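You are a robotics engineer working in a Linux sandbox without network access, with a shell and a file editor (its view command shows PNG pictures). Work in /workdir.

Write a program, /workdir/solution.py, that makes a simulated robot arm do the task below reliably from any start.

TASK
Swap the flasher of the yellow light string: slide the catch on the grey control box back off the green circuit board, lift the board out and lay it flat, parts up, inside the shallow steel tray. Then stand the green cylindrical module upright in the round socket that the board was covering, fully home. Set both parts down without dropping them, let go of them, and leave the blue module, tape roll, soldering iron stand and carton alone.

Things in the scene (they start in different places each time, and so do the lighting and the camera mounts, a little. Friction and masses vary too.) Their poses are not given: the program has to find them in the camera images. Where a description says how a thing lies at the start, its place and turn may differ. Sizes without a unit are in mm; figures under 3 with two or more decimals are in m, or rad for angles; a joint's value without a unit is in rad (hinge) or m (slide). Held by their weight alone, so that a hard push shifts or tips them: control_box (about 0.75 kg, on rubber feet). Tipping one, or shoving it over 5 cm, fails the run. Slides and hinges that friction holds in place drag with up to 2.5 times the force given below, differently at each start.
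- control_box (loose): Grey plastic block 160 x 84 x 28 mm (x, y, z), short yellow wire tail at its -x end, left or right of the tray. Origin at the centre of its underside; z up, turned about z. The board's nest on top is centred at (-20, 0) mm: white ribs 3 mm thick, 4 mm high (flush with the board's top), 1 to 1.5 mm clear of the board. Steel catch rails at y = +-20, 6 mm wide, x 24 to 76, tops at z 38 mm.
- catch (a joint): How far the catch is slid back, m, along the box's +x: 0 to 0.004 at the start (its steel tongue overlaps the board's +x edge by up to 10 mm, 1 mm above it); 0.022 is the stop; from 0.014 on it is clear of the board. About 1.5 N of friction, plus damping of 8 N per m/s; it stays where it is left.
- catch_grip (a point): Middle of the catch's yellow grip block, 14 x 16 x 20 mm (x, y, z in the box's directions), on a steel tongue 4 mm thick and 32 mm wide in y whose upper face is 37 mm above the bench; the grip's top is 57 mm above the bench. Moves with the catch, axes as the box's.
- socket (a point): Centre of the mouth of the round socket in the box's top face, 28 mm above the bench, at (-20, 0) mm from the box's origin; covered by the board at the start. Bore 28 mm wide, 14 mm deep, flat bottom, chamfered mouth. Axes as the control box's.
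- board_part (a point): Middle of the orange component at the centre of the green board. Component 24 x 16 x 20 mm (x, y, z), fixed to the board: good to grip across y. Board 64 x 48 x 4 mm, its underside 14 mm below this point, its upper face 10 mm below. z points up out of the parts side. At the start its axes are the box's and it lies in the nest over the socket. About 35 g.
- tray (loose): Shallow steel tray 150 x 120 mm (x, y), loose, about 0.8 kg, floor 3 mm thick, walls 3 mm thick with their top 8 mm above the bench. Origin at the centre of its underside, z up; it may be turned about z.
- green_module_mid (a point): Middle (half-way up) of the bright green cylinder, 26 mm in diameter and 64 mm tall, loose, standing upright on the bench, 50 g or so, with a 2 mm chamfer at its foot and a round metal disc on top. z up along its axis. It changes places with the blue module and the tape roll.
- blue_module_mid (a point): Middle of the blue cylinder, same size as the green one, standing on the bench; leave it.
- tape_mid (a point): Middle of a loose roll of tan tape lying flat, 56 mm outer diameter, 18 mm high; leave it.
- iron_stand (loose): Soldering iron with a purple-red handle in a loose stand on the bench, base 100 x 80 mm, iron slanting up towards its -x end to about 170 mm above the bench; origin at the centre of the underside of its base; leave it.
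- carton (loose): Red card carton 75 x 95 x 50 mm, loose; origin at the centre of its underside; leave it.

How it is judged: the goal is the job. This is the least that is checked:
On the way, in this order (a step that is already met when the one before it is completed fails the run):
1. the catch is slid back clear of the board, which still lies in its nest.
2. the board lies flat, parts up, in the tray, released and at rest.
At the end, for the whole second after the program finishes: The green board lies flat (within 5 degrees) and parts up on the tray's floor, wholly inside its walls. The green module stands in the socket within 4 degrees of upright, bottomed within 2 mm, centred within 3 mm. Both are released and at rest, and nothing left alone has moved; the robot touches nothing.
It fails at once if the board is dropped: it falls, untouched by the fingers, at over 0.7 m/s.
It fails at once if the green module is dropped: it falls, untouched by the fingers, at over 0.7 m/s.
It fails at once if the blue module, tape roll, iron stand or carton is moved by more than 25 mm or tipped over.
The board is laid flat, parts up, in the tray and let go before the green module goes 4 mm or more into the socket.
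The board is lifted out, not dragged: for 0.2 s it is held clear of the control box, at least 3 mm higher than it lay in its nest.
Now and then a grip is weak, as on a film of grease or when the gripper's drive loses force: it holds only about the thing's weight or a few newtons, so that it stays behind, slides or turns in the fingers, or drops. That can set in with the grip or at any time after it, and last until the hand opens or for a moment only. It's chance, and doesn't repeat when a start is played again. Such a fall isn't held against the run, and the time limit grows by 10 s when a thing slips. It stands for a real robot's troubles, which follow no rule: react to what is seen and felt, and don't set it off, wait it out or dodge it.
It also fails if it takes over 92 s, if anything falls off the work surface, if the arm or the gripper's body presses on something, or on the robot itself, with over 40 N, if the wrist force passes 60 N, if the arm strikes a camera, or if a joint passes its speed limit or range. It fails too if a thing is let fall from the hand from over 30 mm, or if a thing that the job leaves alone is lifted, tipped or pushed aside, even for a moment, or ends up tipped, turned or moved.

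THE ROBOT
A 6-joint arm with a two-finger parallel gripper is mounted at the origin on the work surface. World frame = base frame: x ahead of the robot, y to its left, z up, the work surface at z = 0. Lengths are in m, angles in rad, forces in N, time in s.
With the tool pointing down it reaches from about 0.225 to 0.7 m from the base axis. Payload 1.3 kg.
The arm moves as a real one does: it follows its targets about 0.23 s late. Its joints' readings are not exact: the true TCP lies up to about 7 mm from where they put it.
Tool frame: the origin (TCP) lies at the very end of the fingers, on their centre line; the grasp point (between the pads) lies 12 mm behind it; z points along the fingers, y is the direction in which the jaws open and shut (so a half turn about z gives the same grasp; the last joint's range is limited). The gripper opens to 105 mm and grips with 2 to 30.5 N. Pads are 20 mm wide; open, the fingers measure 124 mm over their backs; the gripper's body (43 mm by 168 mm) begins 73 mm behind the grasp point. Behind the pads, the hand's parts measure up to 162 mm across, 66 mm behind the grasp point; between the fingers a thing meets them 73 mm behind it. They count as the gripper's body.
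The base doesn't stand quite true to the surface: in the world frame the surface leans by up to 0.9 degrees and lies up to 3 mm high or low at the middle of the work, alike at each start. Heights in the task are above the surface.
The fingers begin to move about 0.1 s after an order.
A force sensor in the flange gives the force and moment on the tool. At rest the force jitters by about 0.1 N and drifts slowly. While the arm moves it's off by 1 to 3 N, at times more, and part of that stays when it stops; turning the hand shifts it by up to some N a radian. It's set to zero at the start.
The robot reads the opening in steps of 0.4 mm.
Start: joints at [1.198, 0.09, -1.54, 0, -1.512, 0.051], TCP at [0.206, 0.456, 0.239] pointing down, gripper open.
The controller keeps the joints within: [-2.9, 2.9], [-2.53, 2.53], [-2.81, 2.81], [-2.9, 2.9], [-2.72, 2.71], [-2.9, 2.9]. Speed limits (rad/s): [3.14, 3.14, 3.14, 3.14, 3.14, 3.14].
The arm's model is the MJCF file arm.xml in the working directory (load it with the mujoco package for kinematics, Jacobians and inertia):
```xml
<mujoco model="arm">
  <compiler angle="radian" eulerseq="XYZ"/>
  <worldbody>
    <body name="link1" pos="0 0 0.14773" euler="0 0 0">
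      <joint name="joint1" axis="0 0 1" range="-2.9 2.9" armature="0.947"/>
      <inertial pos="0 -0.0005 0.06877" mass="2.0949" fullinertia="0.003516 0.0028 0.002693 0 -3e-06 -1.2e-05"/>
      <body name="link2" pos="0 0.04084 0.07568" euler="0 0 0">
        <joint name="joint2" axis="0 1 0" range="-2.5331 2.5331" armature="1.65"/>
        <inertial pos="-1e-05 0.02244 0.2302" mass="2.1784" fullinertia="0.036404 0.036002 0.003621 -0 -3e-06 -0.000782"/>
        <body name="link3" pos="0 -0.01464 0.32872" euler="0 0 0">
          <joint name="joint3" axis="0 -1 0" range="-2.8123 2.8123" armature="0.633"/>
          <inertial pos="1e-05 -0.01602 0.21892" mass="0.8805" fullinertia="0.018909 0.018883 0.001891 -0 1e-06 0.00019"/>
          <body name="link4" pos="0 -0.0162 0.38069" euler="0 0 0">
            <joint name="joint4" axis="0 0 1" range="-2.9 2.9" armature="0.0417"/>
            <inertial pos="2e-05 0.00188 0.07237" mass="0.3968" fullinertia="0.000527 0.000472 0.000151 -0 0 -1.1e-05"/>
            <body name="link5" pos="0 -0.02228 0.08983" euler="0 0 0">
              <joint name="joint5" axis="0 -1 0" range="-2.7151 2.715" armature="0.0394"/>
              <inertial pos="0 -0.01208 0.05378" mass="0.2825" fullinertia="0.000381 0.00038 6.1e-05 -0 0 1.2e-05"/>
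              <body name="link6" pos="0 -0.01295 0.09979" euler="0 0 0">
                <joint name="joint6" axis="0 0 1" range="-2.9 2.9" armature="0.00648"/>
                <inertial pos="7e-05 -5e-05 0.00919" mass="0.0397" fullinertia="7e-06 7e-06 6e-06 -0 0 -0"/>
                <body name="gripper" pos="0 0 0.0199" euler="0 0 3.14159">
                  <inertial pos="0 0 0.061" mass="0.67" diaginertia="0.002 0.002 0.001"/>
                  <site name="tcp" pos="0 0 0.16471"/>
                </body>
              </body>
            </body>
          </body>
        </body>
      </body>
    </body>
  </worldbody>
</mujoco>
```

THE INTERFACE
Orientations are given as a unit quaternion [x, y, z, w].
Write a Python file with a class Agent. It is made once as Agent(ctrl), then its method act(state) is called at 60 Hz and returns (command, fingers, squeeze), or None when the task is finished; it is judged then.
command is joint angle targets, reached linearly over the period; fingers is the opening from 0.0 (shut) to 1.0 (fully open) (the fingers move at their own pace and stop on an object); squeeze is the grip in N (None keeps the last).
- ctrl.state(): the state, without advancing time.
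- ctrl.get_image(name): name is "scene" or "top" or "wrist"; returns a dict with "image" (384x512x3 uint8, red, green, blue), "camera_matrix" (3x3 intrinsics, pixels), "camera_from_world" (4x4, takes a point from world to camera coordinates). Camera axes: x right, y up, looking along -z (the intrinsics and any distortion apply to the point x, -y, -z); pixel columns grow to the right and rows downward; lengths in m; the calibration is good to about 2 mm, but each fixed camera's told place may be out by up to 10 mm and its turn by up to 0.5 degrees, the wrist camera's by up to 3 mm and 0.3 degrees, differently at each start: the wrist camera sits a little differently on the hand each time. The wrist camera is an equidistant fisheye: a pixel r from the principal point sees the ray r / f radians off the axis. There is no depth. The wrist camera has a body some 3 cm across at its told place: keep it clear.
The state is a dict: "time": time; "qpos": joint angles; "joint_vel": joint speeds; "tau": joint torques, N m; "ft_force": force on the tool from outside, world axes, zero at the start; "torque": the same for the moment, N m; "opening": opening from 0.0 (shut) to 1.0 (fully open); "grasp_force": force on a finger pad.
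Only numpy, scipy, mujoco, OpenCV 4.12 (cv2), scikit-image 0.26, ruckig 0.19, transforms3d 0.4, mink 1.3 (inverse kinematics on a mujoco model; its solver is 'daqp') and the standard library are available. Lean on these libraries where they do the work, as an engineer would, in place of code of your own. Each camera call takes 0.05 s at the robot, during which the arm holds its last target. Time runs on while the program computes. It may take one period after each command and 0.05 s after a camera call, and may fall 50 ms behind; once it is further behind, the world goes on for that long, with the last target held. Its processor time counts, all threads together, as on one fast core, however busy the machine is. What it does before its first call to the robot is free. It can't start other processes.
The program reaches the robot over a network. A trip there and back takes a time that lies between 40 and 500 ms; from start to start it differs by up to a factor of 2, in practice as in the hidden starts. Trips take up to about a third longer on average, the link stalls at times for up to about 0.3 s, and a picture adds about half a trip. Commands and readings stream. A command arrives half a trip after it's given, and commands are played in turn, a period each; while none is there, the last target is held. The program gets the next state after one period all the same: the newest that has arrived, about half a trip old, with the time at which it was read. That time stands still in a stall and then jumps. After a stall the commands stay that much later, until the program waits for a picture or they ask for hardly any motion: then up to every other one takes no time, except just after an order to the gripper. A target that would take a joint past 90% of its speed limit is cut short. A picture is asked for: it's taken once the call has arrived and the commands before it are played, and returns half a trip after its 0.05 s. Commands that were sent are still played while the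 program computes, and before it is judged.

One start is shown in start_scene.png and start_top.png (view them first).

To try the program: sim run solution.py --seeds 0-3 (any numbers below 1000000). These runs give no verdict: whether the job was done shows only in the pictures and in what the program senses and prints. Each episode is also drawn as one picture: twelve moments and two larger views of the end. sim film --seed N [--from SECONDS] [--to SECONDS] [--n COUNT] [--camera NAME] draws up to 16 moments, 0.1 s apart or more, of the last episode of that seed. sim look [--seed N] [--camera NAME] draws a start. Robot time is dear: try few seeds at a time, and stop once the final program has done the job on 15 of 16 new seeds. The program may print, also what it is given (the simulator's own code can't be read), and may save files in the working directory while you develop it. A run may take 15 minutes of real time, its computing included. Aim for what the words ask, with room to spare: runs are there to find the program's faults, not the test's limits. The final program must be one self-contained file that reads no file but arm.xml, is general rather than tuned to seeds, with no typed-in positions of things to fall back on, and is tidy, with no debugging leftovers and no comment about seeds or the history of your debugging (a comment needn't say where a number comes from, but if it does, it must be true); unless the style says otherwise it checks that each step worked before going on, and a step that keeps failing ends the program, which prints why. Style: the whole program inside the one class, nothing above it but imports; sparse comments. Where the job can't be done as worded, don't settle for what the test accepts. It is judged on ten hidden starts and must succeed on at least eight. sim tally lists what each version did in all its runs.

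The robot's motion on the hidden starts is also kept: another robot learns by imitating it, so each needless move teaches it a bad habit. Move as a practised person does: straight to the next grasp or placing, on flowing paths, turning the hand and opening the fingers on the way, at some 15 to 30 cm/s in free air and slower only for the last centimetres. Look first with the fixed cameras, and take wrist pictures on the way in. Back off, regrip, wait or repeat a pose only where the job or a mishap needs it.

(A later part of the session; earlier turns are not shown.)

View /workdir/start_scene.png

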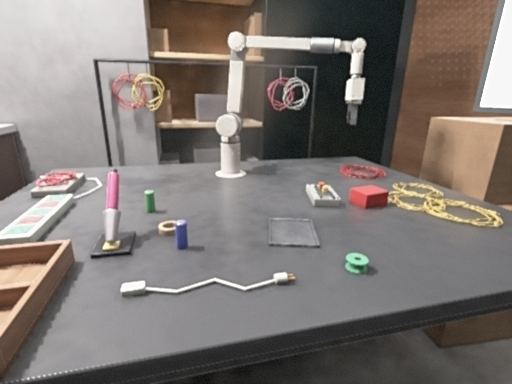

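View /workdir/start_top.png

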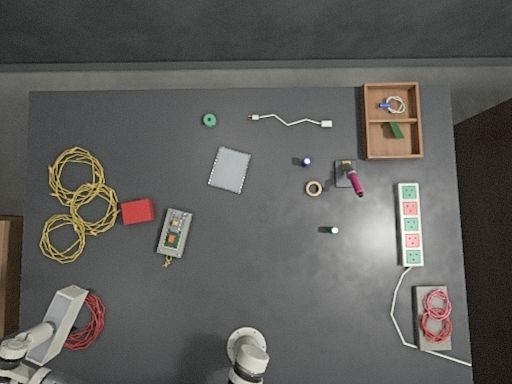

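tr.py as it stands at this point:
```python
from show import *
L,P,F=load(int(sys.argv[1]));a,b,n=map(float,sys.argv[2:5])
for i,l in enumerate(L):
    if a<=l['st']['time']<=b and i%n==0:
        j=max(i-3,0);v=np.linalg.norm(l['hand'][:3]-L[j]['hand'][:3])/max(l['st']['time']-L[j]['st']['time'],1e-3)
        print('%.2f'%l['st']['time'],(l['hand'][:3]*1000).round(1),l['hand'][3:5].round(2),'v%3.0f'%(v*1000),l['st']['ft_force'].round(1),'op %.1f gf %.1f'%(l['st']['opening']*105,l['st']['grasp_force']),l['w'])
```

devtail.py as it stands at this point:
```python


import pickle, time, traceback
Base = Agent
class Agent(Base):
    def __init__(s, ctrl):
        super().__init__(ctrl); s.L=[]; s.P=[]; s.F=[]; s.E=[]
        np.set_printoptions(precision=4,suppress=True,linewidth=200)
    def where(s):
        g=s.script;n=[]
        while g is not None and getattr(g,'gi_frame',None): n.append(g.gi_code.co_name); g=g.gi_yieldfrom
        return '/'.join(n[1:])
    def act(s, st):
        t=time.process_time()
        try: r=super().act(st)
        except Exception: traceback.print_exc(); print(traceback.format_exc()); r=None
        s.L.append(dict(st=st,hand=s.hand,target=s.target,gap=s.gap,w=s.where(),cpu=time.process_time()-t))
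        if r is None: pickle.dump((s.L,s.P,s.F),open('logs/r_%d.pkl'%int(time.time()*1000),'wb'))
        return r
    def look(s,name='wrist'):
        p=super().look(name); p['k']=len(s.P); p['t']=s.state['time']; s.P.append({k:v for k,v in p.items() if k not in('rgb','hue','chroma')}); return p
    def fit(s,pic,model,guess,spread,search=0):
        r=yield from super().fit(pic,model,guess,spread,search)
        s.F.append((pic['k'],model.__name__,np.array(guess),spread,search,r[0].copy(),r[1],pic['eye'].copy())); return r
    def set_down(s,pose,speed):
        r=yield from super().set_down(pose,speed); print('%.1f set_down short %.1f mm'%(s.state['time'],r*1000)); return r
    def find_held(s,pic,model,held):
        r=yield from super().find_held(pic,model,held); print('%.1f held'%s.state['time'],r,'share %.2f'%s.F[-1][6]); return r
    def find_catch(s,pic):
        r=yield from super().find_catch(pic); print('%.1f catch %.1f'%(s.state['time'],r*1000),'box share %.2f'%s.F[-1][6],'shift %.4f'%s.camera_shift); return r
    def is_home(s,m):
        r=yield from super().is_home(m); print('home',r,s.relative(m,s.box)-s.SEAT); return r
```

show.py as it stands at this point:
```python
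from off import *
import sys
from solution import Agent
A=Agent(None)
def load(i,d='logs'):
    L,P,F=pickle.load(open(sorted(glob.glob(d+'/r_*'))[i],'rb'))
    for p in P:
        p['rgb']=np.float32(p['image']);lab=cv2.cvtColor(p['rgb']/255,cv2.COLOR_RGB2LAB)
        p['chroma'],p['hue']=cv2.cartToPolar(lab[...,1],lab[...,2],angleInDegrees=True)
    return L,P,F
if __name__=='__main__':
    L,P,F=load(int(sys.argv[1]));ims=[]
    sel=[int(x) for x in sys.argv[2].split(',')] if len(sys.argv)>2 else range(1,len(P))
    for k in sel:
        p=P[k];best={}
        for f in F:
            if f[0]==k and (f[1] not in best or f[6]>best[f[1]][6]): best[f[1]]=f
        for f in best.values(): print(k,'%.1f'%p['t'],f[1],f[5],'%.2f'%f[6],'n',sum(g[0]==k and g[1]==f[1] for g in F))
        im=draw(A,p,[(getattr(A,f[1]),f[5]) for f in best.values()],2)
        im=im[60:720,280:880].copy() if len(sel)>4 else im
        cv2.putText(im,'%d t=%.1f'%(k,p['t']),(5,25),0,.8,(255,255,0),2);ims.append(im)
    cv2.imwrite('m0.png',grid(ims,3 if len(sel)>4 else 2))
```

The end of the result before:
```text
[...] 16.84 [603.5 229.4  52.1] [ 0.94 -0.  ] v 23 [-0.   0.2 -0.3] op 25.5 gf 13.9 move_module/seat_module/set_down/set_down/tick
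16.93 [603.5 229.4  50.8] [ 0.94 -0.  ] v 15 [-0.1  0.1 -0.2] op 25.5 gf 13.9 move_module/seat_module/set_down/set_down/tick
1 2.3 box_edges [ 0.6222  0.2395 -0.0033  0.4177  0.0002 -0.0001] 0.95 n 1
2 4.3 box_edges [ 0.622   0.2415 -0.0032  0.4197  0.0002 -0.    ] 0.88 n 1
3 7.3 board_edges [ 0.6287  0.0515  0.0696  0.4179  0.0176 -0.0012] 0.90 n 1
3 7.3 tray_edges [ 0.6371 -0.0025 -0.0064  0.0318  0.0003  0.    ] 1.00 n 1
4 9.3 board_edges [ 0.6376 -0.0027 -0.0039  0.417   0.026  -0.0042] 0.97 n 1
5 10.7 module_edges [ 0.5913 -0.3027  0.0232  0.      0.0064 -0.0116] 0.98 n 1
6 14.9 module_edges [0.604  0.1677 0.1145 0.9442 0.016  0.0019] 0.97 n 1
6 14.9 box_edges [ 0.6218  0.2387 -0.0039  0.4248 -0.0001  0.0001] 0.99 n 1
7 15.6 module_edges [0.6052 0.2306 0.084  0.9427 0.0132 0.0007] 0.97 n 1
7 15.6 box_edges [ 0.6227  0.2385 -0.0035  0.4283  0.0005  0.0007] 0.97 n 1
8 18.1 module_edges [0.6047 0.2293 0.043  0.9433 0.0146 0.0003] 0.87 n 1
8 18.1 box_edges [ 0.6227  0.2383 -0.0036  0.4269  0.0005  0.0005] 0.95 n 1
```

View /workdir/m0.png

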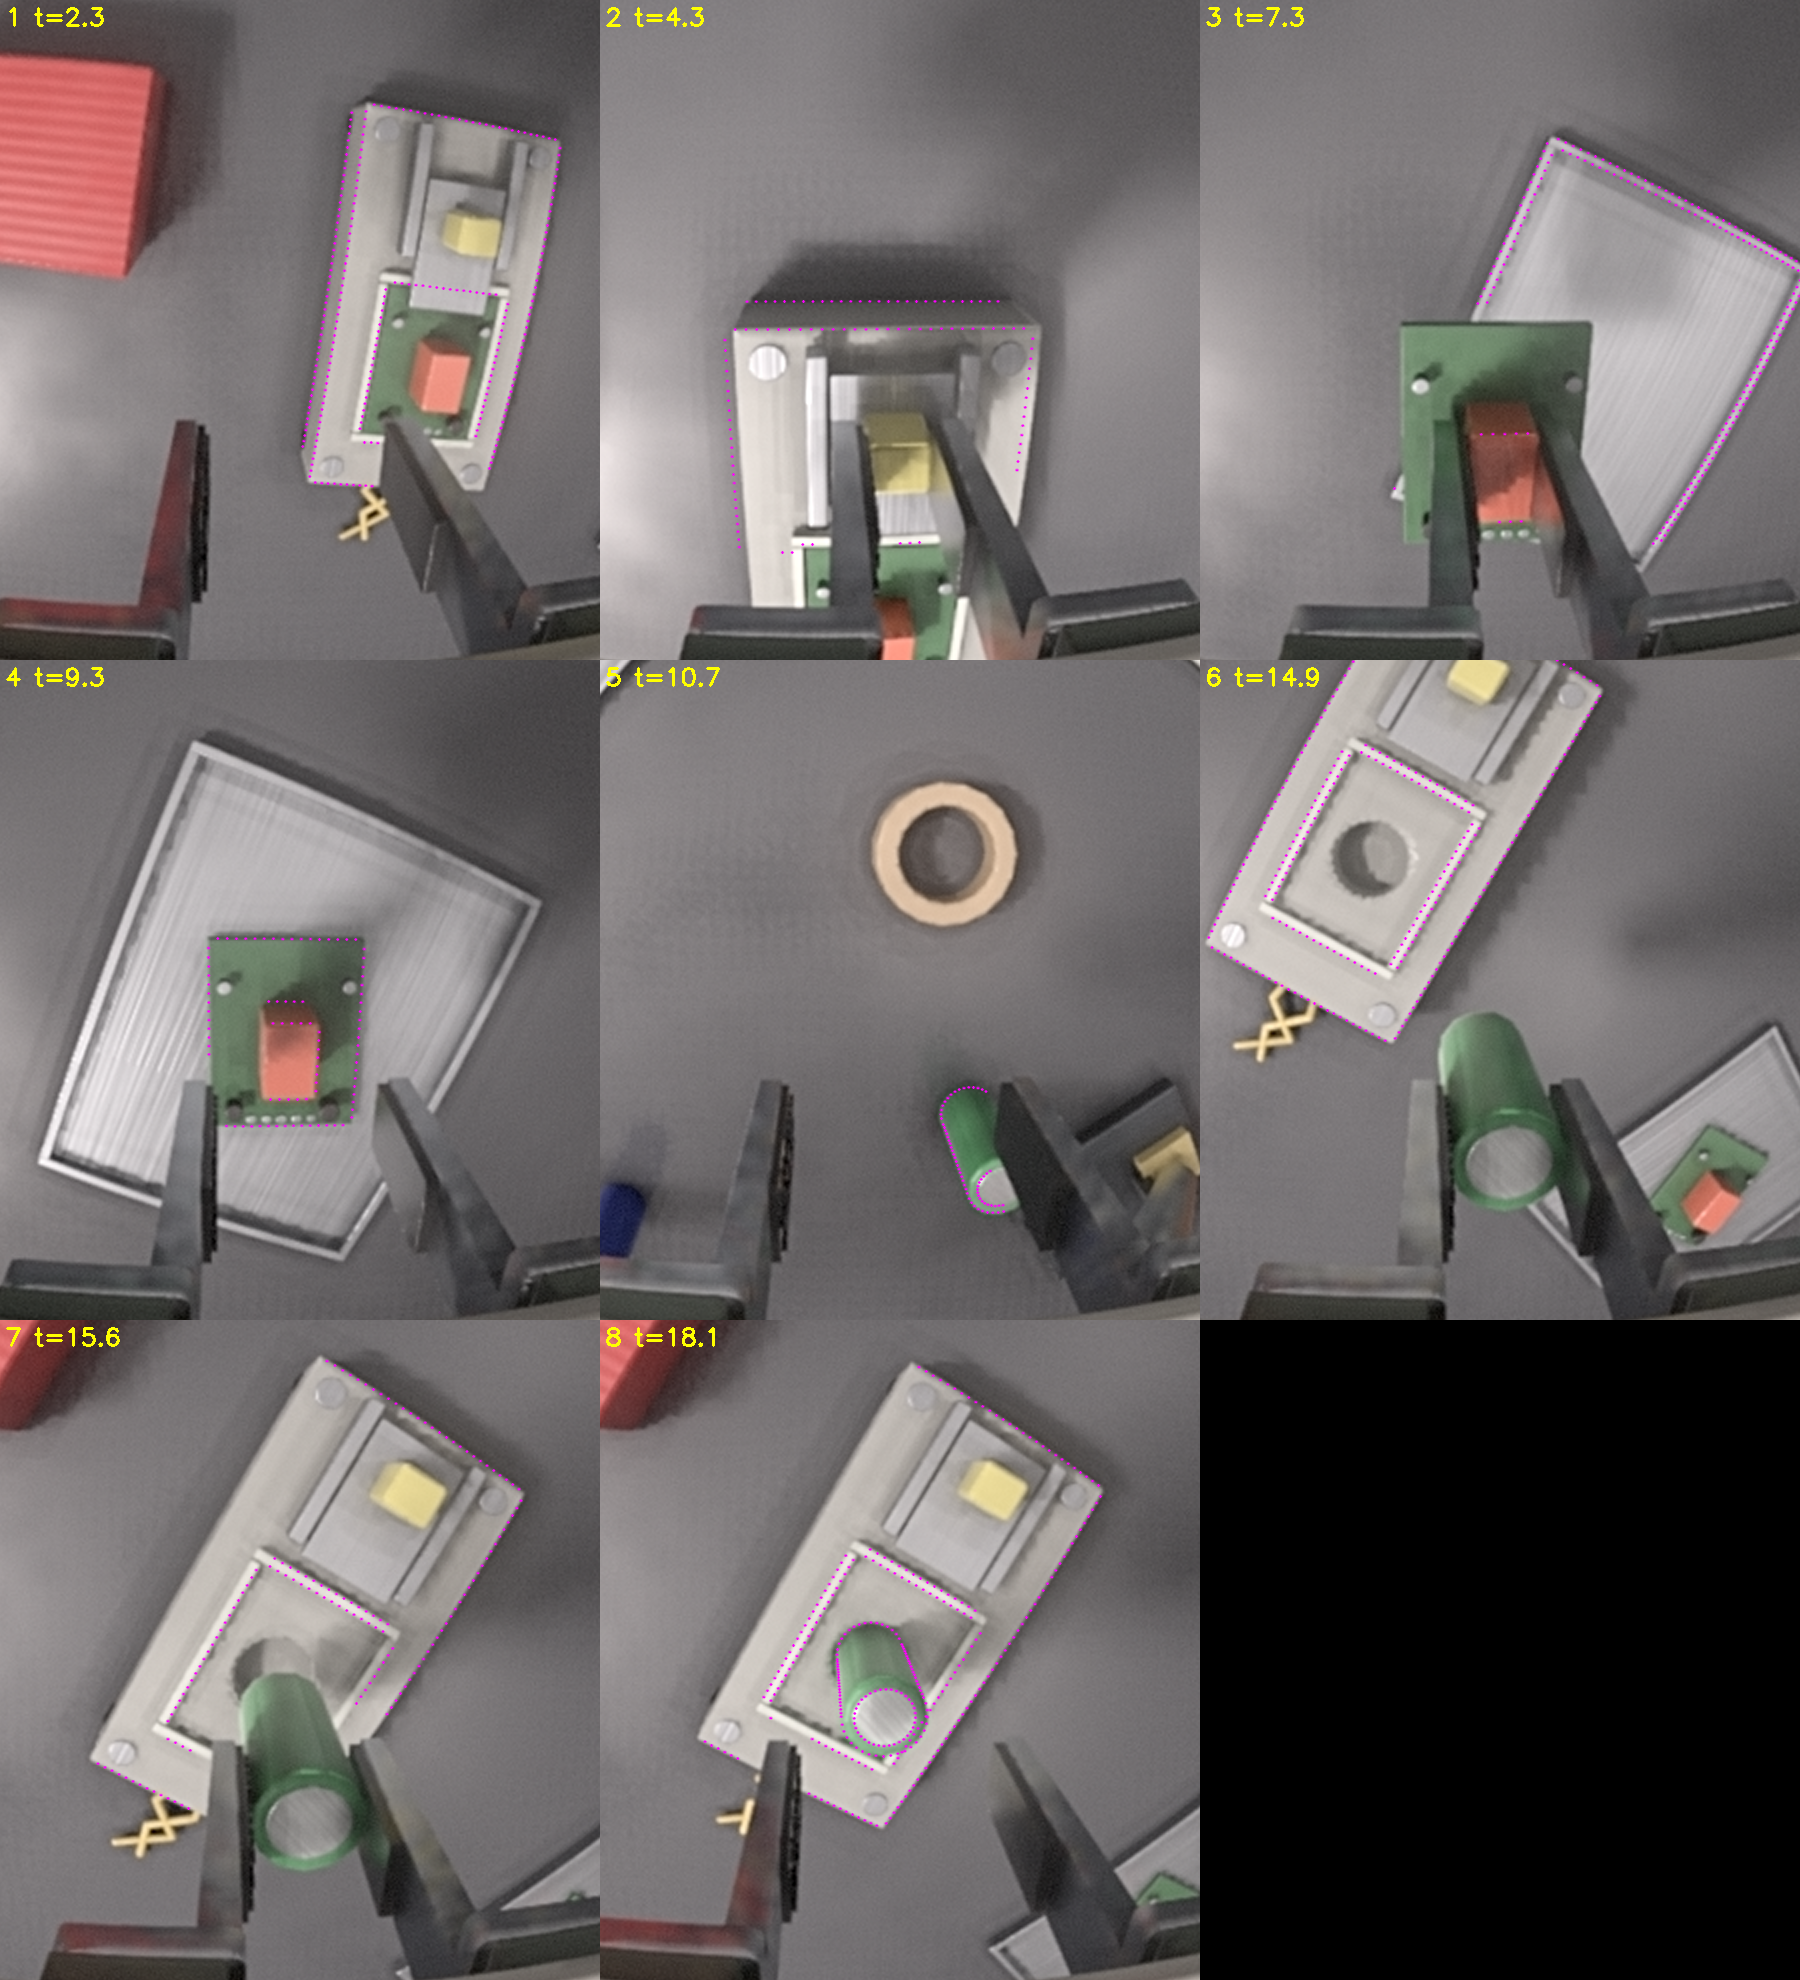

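```bash
cd /workdir; sed -i "s|if r is None: pickle.dump((s.L,s.P,s.F),open('logs/r_%d.pkl'%int(time.time()\*1000),'wb'))|if r is None: n=int(time.time()*1000)%10**6; print('log',n); pickle.dump((s.L,s.P,s.F),open('logs/r_%d.pkl'%n,'wb'))|; s|s.P.append({k:v for|s.P.append({k:(v.copy() if k in ('eye','solids') else v) for|" devtail.py; sed -i "s|open(sorted(glob.glob(d+'/r_\*'))\[i\],'rb')|open(sorted(glob.glob(d+'/r_*'))[i] if i<100 else glob.glob('*/r_%d.pkl'%i)[0],'rb')|" show.py; python tr.py 2 12 23 5|cut -c1-150; python show.py 2
```

View /workdir/m0.png

```text
12.06 [540.5  66.1 110. ] [-0.72 -0.  ] v280 [ 3.9 -6.5 -0.8] op 52.1 gf 0.0 move_module/wait/tick
12.14 [538.9  42.8 110.1] [-0.75 -0.  ] v280 [ 4.2 -7.9 -0.8] op 52.1 gf 0.0 move_module/wait/tick
12.22 [537.2  19.6 110.2] [-0.78 -0.  ] v280 [ 3.5 -7.5  0.4] op 52.1 gf 0.0 move_module/wait/tick
12.31 [535.6  -3.7 110.2] [-0.81 -0.  ] v280 [ 3.7 -7.7 -0. ] op 52.1 gf 0.0 move_module/wait/tick
12.39 [534.  -26.9 110.4] [-0.83 -0.  ] v280 [ 2.8 -7.3 -1.1] op 52.1 gf 0.0 move_module/wait/tick
12.47 [532.2 -50.2 110.4] [-0.86 -0.  ] v280 [ 3.  -7.6  0.7] op 52.1 gf 0.0 move_module/wait/tick
12.56 [529.5 -73.3 110.4] [-0.89 -0.  ] v280 [ 2.9 -7.  -0.7] op 52.1 gf 0.0 move_module/wait/tick
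12.64 [527.7 -96.5 111.4] [-0.92 -0.  ] v279 [ 2.9 -7.8  0.3] op 52.1 gf 0.0 move_module/wait/tick
12.72 [ 526.2 -119.7  112.1] [-0.95 -0.  ] v279 [ 2.8 -8.6  0.3] op 52.1 gf 0.0 move_module/wait/tick
12.81 [ 524.6 -142.9  112.4] [-0.97 -0.  ] v279 [ 2.6 -7.9  0. ] op 52.1 gf 0.0 move_module/wait/tick
12.89 [ 522.9 -166.1  112.6] [-1. -0.] v279 [ 2.4 -9.2 -0.4] op 52.1 gf 0.0 move_module/wait/tick
13.09 [ 519.1 -218.2  112.9] [-1.06 -0.  ] v258 [ 2.6 -9.4 -0.6] op 52.1 gf 0.0 move_module/seat_module/module_grasp/best_pose
13.18 [ 517.8 -231.3  112.6] [-1.08 -0.  ] v141 [ 2.3 -9.   0.3] op 52.1 gf 0.0 move_module/seat_module/pick/close/arrive/wait/tick
13.26 [ 517.1 -241.1  111.9] [-1.09 -0.  ] v116 [ 2.2 -9.  -0.4] op 52.1 gf 0.0 move_module/seat_module/pick/close/arrive/wait/tick
13.34 [ 516.8 -250.1  111. ] [-1.1 -0. ] v105 [ 2.1 -9.   0.1] op 52.1 gf 0.0 move_module/seat_module/pick/close/arrive/wait/tick
13.43 [ 517.3 -256.8  109.3] [-1.11 -0.  ] v 78 [ 2.2 -8.7  0.4] op 52.1 gf 0.0 move_module/seat_module/pick/close/arrive/wait/tick
13.51 [ 518.5 -260.7  105.3] [-1.11 -0.  ] v 73 [ 2.1 -8.9  0.6] op 52.1 gf 0.0 move_module/seat_module/pick/close/arrive/wait/tick
13.59 [ 520.1 -262.8   98.1] [-1.12 -0.  ] v 97 [ 2.4 -9.5 -0.3] op 52.1 gf 0.0 move_module/seat_module/pick/close/arrive/wait/tick
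13.68 [ 522.5 -264.5   90.3] [-1.12 -0.  ] v101 [ 2.5 -9.3  0.9] op 52.1 gf 0.0 move_module/seat_module/pick/close/arrive/wait/tick
13.76 [ 523.2 -265.1   80. ] [-1.12 -0.  ] v131 [ 2.3 -9.5  0.2] op 52.1 gf 0.0 move_module/seat_module/pick/close/arrive/wait/tick
13.84 [ 522.7 -265.1   68.1] [-1.12 -0.  ] v146 [ 1.9 -9.8  0.6] op 52.1 gf 0.0 move_module/seat_module/pick/close/arrive/wait/tick
13.93 [ 522.1 -265.    56.2] [-1.12 -0.  ] v141 [  1.9 -10.3   0.3] op 52.1 gf 0.0 move_module/seat_module/pick/close/arrive/wait/tick
14.01 [ 521.5 -264.8   45.9] [-1.12  0.  ] v117 [ 2.4 -9.5  0.1] op 52.1 gf 0.0 move_module/seat_module/pick/close/arrive/tick
14.09 [ 521.2 -264.8   38.9] [-1.12  0.  ] v 76 [ 1.7 -9.4  0.2] op 52.1 gf 0.0 move_module/seat_module/pick/close
14.18 [ 521.2 -264.8   35.1] [-1.12  0.  ] v 38 [ 2.1 -9.2  0.3] op 52.1 gf 0.0 move_module/seat_module/pick/close
14.26 [ 521.4 -264.9   33.5] [-1.12  0.  ] v 17 [ 2.  -9.5  0.1] op 50.3 gf 0.0 move_module/seat_module/pick/close
14.34 [ 521.6 -265.    32.7] [-1.12 -0.  ] v  8 [ 2.  -9.6  0.2] op 36.2 gf 0.0 move_module/seat_module/pick/close
14.43 [ 521.7 -265.1   32.4] [-1.12 -0.  ] v  2 [ 2.  -9.6  1.3] op 25.5 gf 14.0 move_module/seat_module/best_pose
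14.51 [ 521.8 -265.1   32.4] [-1.12 -0.  ] v  2 [ 2.  -9.3  1.5] op 25.5 gf 14.0 move_module/seat_module/carry/tick
14.59 [ 521.9 -265.2   32.4] [-1.12 -0.  ] v  1 [ 2.2 -9.6  0.6] op 25.5 gf 10.4 move_module/seat_module/carry/tick
14.68 [ 521.6 -265.    31.9] [-1.12 -0.  ] v  8 [ 2.5 -9.4 -0. ] op 25.5 gf 2.9 move_module/seat_module/carry/tick
14.76 [ 521.4 -265.    31.9] [-1.12  0.  ] v  4 [ 2.8 -9.7 -0.4] op 25.5 gf 2.8 move_module/seat_module/carry/tick
14.84 [ 519.1 -263.9   32.1] [-1.12  0.01] v 35 [ 2.2 -9.6 -1.3] op 25.5 gf 2.8 move_module/seat_module/carry/tick
14.93 [ 517.3 -263.1   37.7] [-1.12  0.01] v 88 [ 2.3 -9.8 -2.3] op 25.5 gf 2.8 move_module/seat_module/carry/wait/tick
15.01 [ 518.3 -263.6   50.9] [-1.12  0.01] v174 [ 1.7 -9.8 -1.4] op 25.5 gf 2.8 move_module/seat_module/carry/wait/tick
15.09 [ 520.1 -264.4   67.3] [-1.12  0.  ] v199 [ 1.7 -8.7 -0. ] op 6.3 gf 0.0 move_module/step_back/release
15.18 [ 520.7 -264.6   82.4] [-1.12  0.  ] v176 [ 2.5 -9.1  0.2] op 1.1 gf 0.0 move_module/step_back/release
15.26 [ 520.9 -264.7   93.6] [-1.12  0.  ] v123 [ 2.  -9.7 -0.4] op 10.0 gf 0.0 move_module/step_back/release
15.34 [ 520.7 -264.6   99.9] [-1.12  0.  ] v 64 [ 1.9 -9.6 -0.9] op 27.4 gf 0.0 move_module/step_back/release
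15.43 [ 520.4 -264.1  102.7] [-1.12  0.  ] v 30 [ 2.7 -9.7 -0.4] op 46.2 gf 0.0 move_module/step_back/release
15.51 [ 520.4 -263.6  104.1] [-1.12  0.  ] v 15 [ 2.  -9.8 -0.7] op 63.6 gf 0.0 move_module/step_back/rise/wait/tick
15.59 [ 520.6 -263.1  104.8] [-1.12  0.  ] v 10 [  2.2 -10.   -0.5] op 68.8 gf 0.0 move_module/step_back/rise/wait/tick
15.68 [ 520.7 -262.8  105.5] [-1.12  0.  ] v  8 [ 3.1 -9.7 -0.7] op 69.9 gf 0.0 move_module/step_back/arrive/wait/tick
15.76 [ 520.7 -262.6  106.8] [-1.12  0.  ] v 20 [ 3.2 -9.3 -1. ] op 69.9 gf 0.0 move_module/step_back/arrive/wait/tick
15.84 [ 520.6 -262.5  110.6] [-1.12  0.  ] v 53 [ 2.1 -9.3 -1. ] op 69.9 gf 0.0 move_module/step_back/arrive/wait/tick
15.93 [ 520.6 -262.5  117.5] [-1.12  0.  ] v 91 [ 2.7 -8.8 -1.8] op 69.9 gf 0.0 move_module/step_back/arrive/wait/tick
16.01 [ 520.6 -262.5  126.4] [-1.12  0.  ] v110 [ 2.  -9.3  0.2] op 69.9 gf 0.0 move_module/step_back/arrive/wait/tick
16.09 [ 520.8 -262.6  134.9] [-1.12 -0.  ] v 97 [ 2.4 -9.  -0.2] op 69.9 gf 0.0 move_module/step_back/arrive/tick
16.18 [ 520.7 -262.6  140.5] [-1.12 -0.  ] v 60 [ 2.4 -9.5 -0.3] op 69.9 gf 0.0 move_module/step_back/arrive/tick
16.26 [ 520.2 -262.8  143.3] [-1.12 -0.  ] v 28 [ 2.3 -9.4 -0.2] op 69.9 gf 0.0 move_module/step_back/arrive/tick
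16.53 [ 519.1 -263.6  145.3] [-1.12  0.  ] v  7 [ 2.2 -9.4 -0.5] op 69.9 gf 0.0 move_module/find_module/fit/fit
16.62 [ 519.1 -263.7  145.4] [-1.12  0.  ] v  3 [ 2.5 -9.3 -0.5] op 69.9 gf 0.0 move_module/wait/tick
16.70 [ 519.  -263.8  145.6] [-1.12  0.  ] v  2 [ 2.4 -9.2 -0.8] op 69.5 gf 0.0 move_module/wait/tick
16.78 [ 519.1 -263.8  145.6] [-1.12  0.  ] v  1 [ 2.3 -9.3 -0.8] op 58.1 gf 0.0 move_module/wait/tick
16.87 [ 519.  -263.9  145.6] [-1.12  0.  ] v  1 [ 2.5 -9.1 -0.9] op 53.2 gf 0.0 move_module/wait/tick
16.95 [ 520.2 -264.5  145.6] [-1.12 -0.  ] v 22 [ 2.3 -9.9 -0.6] op 52.1 gf 0.0 move_module/wait/tick
17.03 [ 521.  -265.   143.5] [-1.12 -0.01] v 35 [ 2.2 -9.4  1.1] op 52.1 gf 0.0 move_module/wait/tick
17.23 [ 519.1 -264.4  130.5] [-1.12 -0.  ] v 69 [  2.4 -10.1   0.3] op 52.1 gf 0.0 move_module/find_module/fit/fit
17.32 [ 518.7 -264.3  127.2] [-1.12 -0.  ] v 35 [ 2.3 -9.7 -0.1] op 52.1 gf 0.0 move_module/seat_module/pick/close/arrive/wait/tick
17.40 [ 518.6 -264.3  125.5] [-1.12 -0.  ] v 17 [  2.  -10.    0.2] op 52.1 gf 0.0 move_module/seat_module/pick/close/arrive/wait/tick
17.48 [ 518.6 -264.3  124.7] [-1.12 -0.  ] v  9 [  2.1 -10.2  -0.3] op 52.1 gf 0.0 move_module/seat_module/pick/close/arrive/wait/tick
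17.57 [ 518.7 -264.3  123.7] [-1.12 -0.  ] v 13 [ 2.  -9.5 -0.8] op 52.1 gf 0.0 move_module/seat_module/pick/close/arrive/wait/tick
17.65 [ 519.  -264.4  121.1] [-1.12 -0.  ] v 38 [ 2.1 -9.7 -0.2] op 52.1 gf 0.0 move_module/seat_module/pick/close/arrive/wait/tick
17.73 [ 519.  -264.5  115.2] [-1.12 -0.  ] v 79 [ 1.8 -9.1  0.3] op 52.1 gf 0.0 move_module/seat_module/pick/close/arrive/wait/tick
17.82 [ 518.9 -264.4  106.4] [-1.12 -0.  ] v111 [ 2.2 -9.6  0.5] op 52.1 gf 0.0 move_module/seat_module/pick/close/arrive/wait/tick
17.90 [ 518.7 -264.3   95.9] [-1.12 -0.  ] v128 [ 2.4 -8.9  0. ] op 52.1 gf 0.0 move_module/seat_module/pick/close/arrive/wait/tick
17.98 [ 518.6 -264.3   84.8] [-1.12  0.  ] v134 [ 1.6 -9.1  0.5] op 52.1 gf 0.0 move_module/seat_module/pick/close/arrive/wait/tick
18.07 [ 518.6 -264.3   73.5] [-1.12  0.  ] v136 [ 2.1 -8.5  0.4] op 52.1 gf 0.0 move_module/seat_module/pick/close/arrive/wait/tick
18.15 [ 518.6 -264.3   62.2] [-1.12  0.  ] v136 [ 2.  -9.7 -0.1] op 52.1 gf 0.0 move_module/seat_module/pick/close/arrive/wait/tick
18.23 [ 518.4 -264.2   51.5] [-1.12  0.  ] v124 [  1.8 -10.5  -0.1] op 52.1 gf 0.0 move_module/seat_module/pick/close/arrive/wait/tick
18.32 [ 518.1 -264.1   43.3] [-1.12  0.  ] v 91 [  2.3 -10.1  -0.1] op 52.1 gf 0.0 move_module/seat_module/pick/close/arrive/tick
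18.40 [ 518.1 -264.1   38.4] [-1.12  0.  ] v 50 [ 2.6 -9.5  0. ] op 52.1 gf 0.0 move_module/seat_module/pick/close
18.48 [ 518.4 -264.2   36.2] [-1.12  0.  ] v 23 [ 2.5 -9.7  0.2] op 52.1 gf 0.0 move_module/seat_module/pick/close
18.57 [ 518.6 -264.3   35.2] [-1.12 -0.  ] v 10 [ 2.3 -9.3  0.7] op 42.9 gf 0.0 move_module/seat_module/pick/close
18.65 [ 518.7 -264.3   34.7] [-1.12 -0.  ] v  5 [ 2.6 -8.9  0.4] op 25.5 gf 3.5 move_module/seat_module/pick/close
18.73 [ 518.8 -264.4   34.7] [-1.12 -0.  ] v  2 [ 1.9 -9.   1.4] op 25.5 gf 14.0 move_module/seat_module/carry/tick
18.82 [ 518.9 -264.4   34.7] [-1.12 -0.  ] v  1 [ 1.8 -9.   1.2] op 25.5 gf 14.0 move_module/seat_module/carry/tick
18.90 [ 519.  -264.4   34.7] [-1.12 -0.  ] v  0 [ 1.9 -9.4  1. ] op 25.5 gf 14.0 move_module/seat_module/carry/tick
18.98 [ 519.  -264.4   34.7] [-1.12 -0.  ] v  0 [ 2.  -9.4  1.1] op 25.5 gf 14.0 move_module/seat_module/carry/tick
19.07 [ 517.8 -263.9   34.7] [-1.12  0.  ] v 23 [ 2.4 -9.9  0.5] op 25.5 gf 14.0 move_module/seat_module/carry/tick
19.15 [ 514.9 -262.6   36.8] [-1.12  0.01] v 54 [ 2.5 -9.9 -1.7] op 25.5 gf 14.0 move_module/seat_module/carry/wait/tick
19.23 [ 514.4 -262.4   46.6] [-1.12  0.01] v139 [ 1.1 -8.9 -1.5] op 25.5 gf 14.0 move_module/seat_module/carry/wait/tick
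19.32 [ 516.3 -263.2   62.4] [-1.12  0.01] v199 [  2.1 -10.1  -1.2] op 25.5 gf 14.0 move_module/seat_module/carry/wait/tick
19.40 [ 517.3 -263.7   78.2] [-1.12  0.  ] v185 [  2.2 -10.1  -1.7] op 25.5 gf 14.0 move_module/seat_module/carry/wait/tick
19.48 [ 517.4 -262.5   91.6] [-1.12  0.  ] v156 [  1.8 -10.1  -1. ] op 25.5 gf 14.0 move_module/seat_module/carry/wait/tick
19.57 [ 517.9 -257.4  102.2] [-1.12  0.  ] v142 [  2.  -10.5  -1.3] op 25.5 gf 14.0 move_module/seat_module/carry/wait/tick
19.65 [ 519.5 -247.5  110.5] [-1.12 -0.  ] v160 [  2.4 -10.    0.3] op 25.5 gf 14.0 move_module/seat_module/carry/wait/tick
19.73 [ 518.7 -231.5  113.5] [-1.12 -0.  ] v207 [  2.  -10.   -0.2] op 25.5 gf 14.0 move_module/seat_module/carry/wait/tick
19.82 [ 516.9 -211.8  114.6] [-1.12 -0.  ] v244 [  1.6 -10.7  -0.3] op 25.5 gf 14.0 move_module/seat_module/carry/wait/tick
19.90 [ 515.9 -190.4  115.2] [-1.12  0.  ] v260 [  1.4 -10.5  -0.4] op 25.5 gf 14.0 move_module/seat_module/carry/wait/tick
19.98 [ 514.8 -168.1  115.6] [-1.12  0.  ] v270 [  2.6 -10.6  -0.6] op 25.5 gf 14.0 move_module/seat_module/carry/wait/tick
20.07 [ 513.7 -145.2  115.8] [-1.12  0.  ] v275 [  2.9 -10.   -1.5] op 25.5 gf 14.0 move_module/seat_module/carry/wait/tick
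20.15 [ 512.5 -122.1  115.9] [-1.12  0.  ] v278 [  2.7 -11.   -0.1] op 25.5 gf 14.0 move_module/seat_module/carry/wait/tick
20.23 [511.3 -99.  116. ] [-1.12  0.  ] v279 [  1.8 -10.3  -1.2] op 25.5 gf 14.0 move_module/seat_module/carry/wait/tick
20.32 [510.1 -75.8 115.9] [-1.12 -0.  ] v278 [ 3.  -9.7 -0.5] op 25.5 gf 14.0 move_module/seat_module/carry/wait/tick
20.52 [507.1 -27.9 111.9] [-1.12 -0.  ] v192 [ 1.6 -9.3 -0.4] op 25.5 gf 14.0 move_module/seat_module/sight_box/fit/fit
20.60 [506.3 -17.3 110.3] [-1.12 -0.  ] v116 [ 2.9 -9.8 -0.5] op 25.5 gf 14.0 move_module/seat_module/wait/tick
20.68 [505.6  -9.4 108.9] [-1.12 -0.  ] v 94 [  2.7 -10.   -1.1] op 25.5 gf 14.0 move_module/seat_module/wait/tick
20.77 [505.   -3.  107.9] [-1.12 -0.  ] v 73 [ 1.8 -9.5 -0.7] op 25.5 gf 14.0 move_module/seat_module/wait/tick
20.85 [504.7   1.  106.6] [-1.12 -0.01] v 47 [  2.4 -10.2   0.2] op 25.5 gf 14.0 move_module/seat_module/wait/tick
20.93 [504.    3.6 103.4] [-1.12 -0.02] v 54 [ 2.  -9.9 -0.7] op 25.5 gf 14.0 move_module/seat_module/wait/tick
21.02 [503.1   5.3  97.8] [-1.12 -0.03] v 74 [ 2.1 -9.2 -0.1] op 25.5 gf 14.0 move_module/seat_module/wait/tick
21.22 [502.7   6.7  84.7] [-1.12 -0.04] v 66 [ 3.2 -9.8  0.4] op 25.5 gf 14.0 move_module/seat_module/find_held/find_held/fit/fit
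21.30 [502.3   6.8  80.5] [-1.12 -0.05] v 45 [ 1.8 -8.6 -0.6] op 25.5 gf 14.0 move_module/seat_module/set_down/set_down/tick
21.38 [502.3   6.8  78.1] [-1.12 -0.05] v 24 [ 2.2 -9.3  0. ] op 25.5 gf 14.0 move_module/seat_module/set_down/set_down/tick
21.47 [502.4   6.9  76.9] [-1.12 -0.05] v 13 [ 2.  -9.4 -0.5] op 25.5 gf 14.0 move_module/seat_module/set_down/set_down/tick
21.55 [502.6   7.1  75.9] [-1.12 -0.05] v 14 [ 2.  -8.9 -0.2] op 25.5 gf 14.0 move_module/seat_module/set_down/set_down/tick
21.63 [502.8   7.4  74.3] [-1.12 -0.05] v 21 [ 2.5 -9.6 -0.7] op 25.5 gf 14.0 move_module/seat_module/set_down/set_down/tick
21.72 [502.8   7.5  72.1] [-1.12 -0.05] v 27 [ 2.6 -9.5 -0.1] op 25.5 gf 14.0 move_module/seat_module/set_down/set_down/tick
21.80 [502.7   7.6  69.7] [-1.12 -0.05] v 29 [ 2.7 -9.2  0.1] op 25.5 gf 14.0 move_module/seat_module/set_down/set_down/tick
21.88 [502.7   7.6  67.2] [-1.12 -0.05] v 30 [ 2.3 -9.7  0.7] op 25.5 gf 14.0 move_module/seat_module/set_down/set_down/tick
21.97 [502.6   7.6  64.8] [-1.12 -0.05] v 30 [ 1.9 -9.1  0. ] op 25.5 gf 14.0 move_module/seat_module/set_down/set_down/tick
22.05 [502.8   7.6  62.4] [-1.12 -0.05] v 28 [ 2.3 -9.5  0.5] op 25.5 gf 14.0 move_module/seat_module/set_down/set_down/tick
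22.13 [502.9   7.6  60. ] [-1.12 -0.05] v 29 [ 2.6 -9.8 -0.2] op 25.5 gf 14.0 move_module/seat_module/set_down/set_down/tick
22.22 [502.9   7.6  57.5] [-1.12 -0.05] v 30 [ 2.8 -9.6  0. ] op 25.5 gf 14.0 move_module/seat_module/set_down/set_down/tick
22.30 [502.9   7.6  55.1] [-1.12 -0.05] v 29 [ 3.2 -9.5  0.1] op 25.5 gf 14.0 move_module/seat_module/set_down/set_down/tick
22.38 [502.9   7.6  53.2] [-1.12 -0.05] v 21 [ 3.4 -9.6  0.2] op 25.5 gf 14.0 move_module/seat_module/set_down/set_down/tick
22.47 [503.    7.5  52.1] [-1.12 -0.05] v 11 [  2.6 -10.1   2.3] op 25.5 gf 14.0 move_module/seat_module/set_down/set_down/tick
22.55 [503.4   7.5  52. ] [-1.12 -0.05] v  5 [  1.6 -10.3   4.6] op 25.5 gf 14.0 move_module/seat_module/release
22.63 [503.8   7.6  51.9] [-1.12 -0.05] v  6 [  1.2 -10.2   7.1] op 25.5 gf 14.0 move_module/seat_module/release
22.72 [503.3   7.6  51.1] [-1.12 -0.05] v 19 [ 2.1 -9.9 -0.3] op 29.2 gf 0.0 move_module/seat_module/wait/tick
22.80 [502.6   7.6  50.4] [-1.12 -0.05] v  8 [ 2.6 -9.   0.3] op 42.9 gf 0.0 move_module/seat_module/wait/tick
22.88 [502.2   7.5  50.4] [-1.12 -0.05] v  6 [ 2.7 -8.9  0.3] op 47.0 gf 0.0 move_module/seat_module/wait/tick
22.97 [501.7   7.5  50.4] [-1.12 -0.05] v  8 [ 2.4 -9.9  0.3] op 47.7 gf 0.0 move_module/seat_module/wait/tick
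1 2.7 box_edges [ 0.5216 -0.0027 -0.0042 -0.4198  0.0003 -0.0002] 0.94 n 1
2 4.7 box_edges [ 0.5222 -0.0031 -0.0042 -0.4201  0.0001 -0.    ] 0.88 n 1
3 7.9 board_edges [ 0.5474  0.271   0.0697 -0.4184  0.0066  0.0071] 0.79 n 1
3 7.9 tray_edges [ 0.5548  0.3193 -0.0025  1.7292  0.0002  0.0005] 0.89 n 1
4 10.4 board_edges [ 0.5553  0.3204 -0.0006 -0.4244  0.0079  0.0022] 0.86 n 1
5 12.9 module_edges [ 0.5213 -0.2649  0.0265 -0.      0.0193  0.0075] 0.97 n 1
6 16.3 module_edges [ 0.5182 -0.2641  0.0284 -0.      0.0281  0.0178] 0.88 n 1
7 17.1 module_edges [ 0.5184 -0.264   0.0288 -0.      0.0279  0.0276] 0.84 n 1
8 20.3 module_edges [ 0.5103 -0.0604  0.1092 -1.1177  0.046   0.0038] 0.82 n 1
8 20.3 box_edges [ 0.5214 -0.0018 -0.0027 -0.4224  0.      0.0007] 0.96 n 1
9 21.1 module_edges [ 0.504   0.0057  0.0851 -1.1184  0.0065  0.0047] 0.78 n 1
9 21.1 box_edges [ 0.5218 -0.0014 -0.004  -0.4246 -0.0002 -0.0002] 0.99 n 1
10 23.4 module_edges [ 0.5044  0.0064  0.0438 -1.1182  0.0253 -0.0093] 0.71 n 1
10 23.4 box_edges [ 0.5219 -0.0014 -0.0042 -0.4249 -0.0007 -0.0001] 0.99 n 1
```

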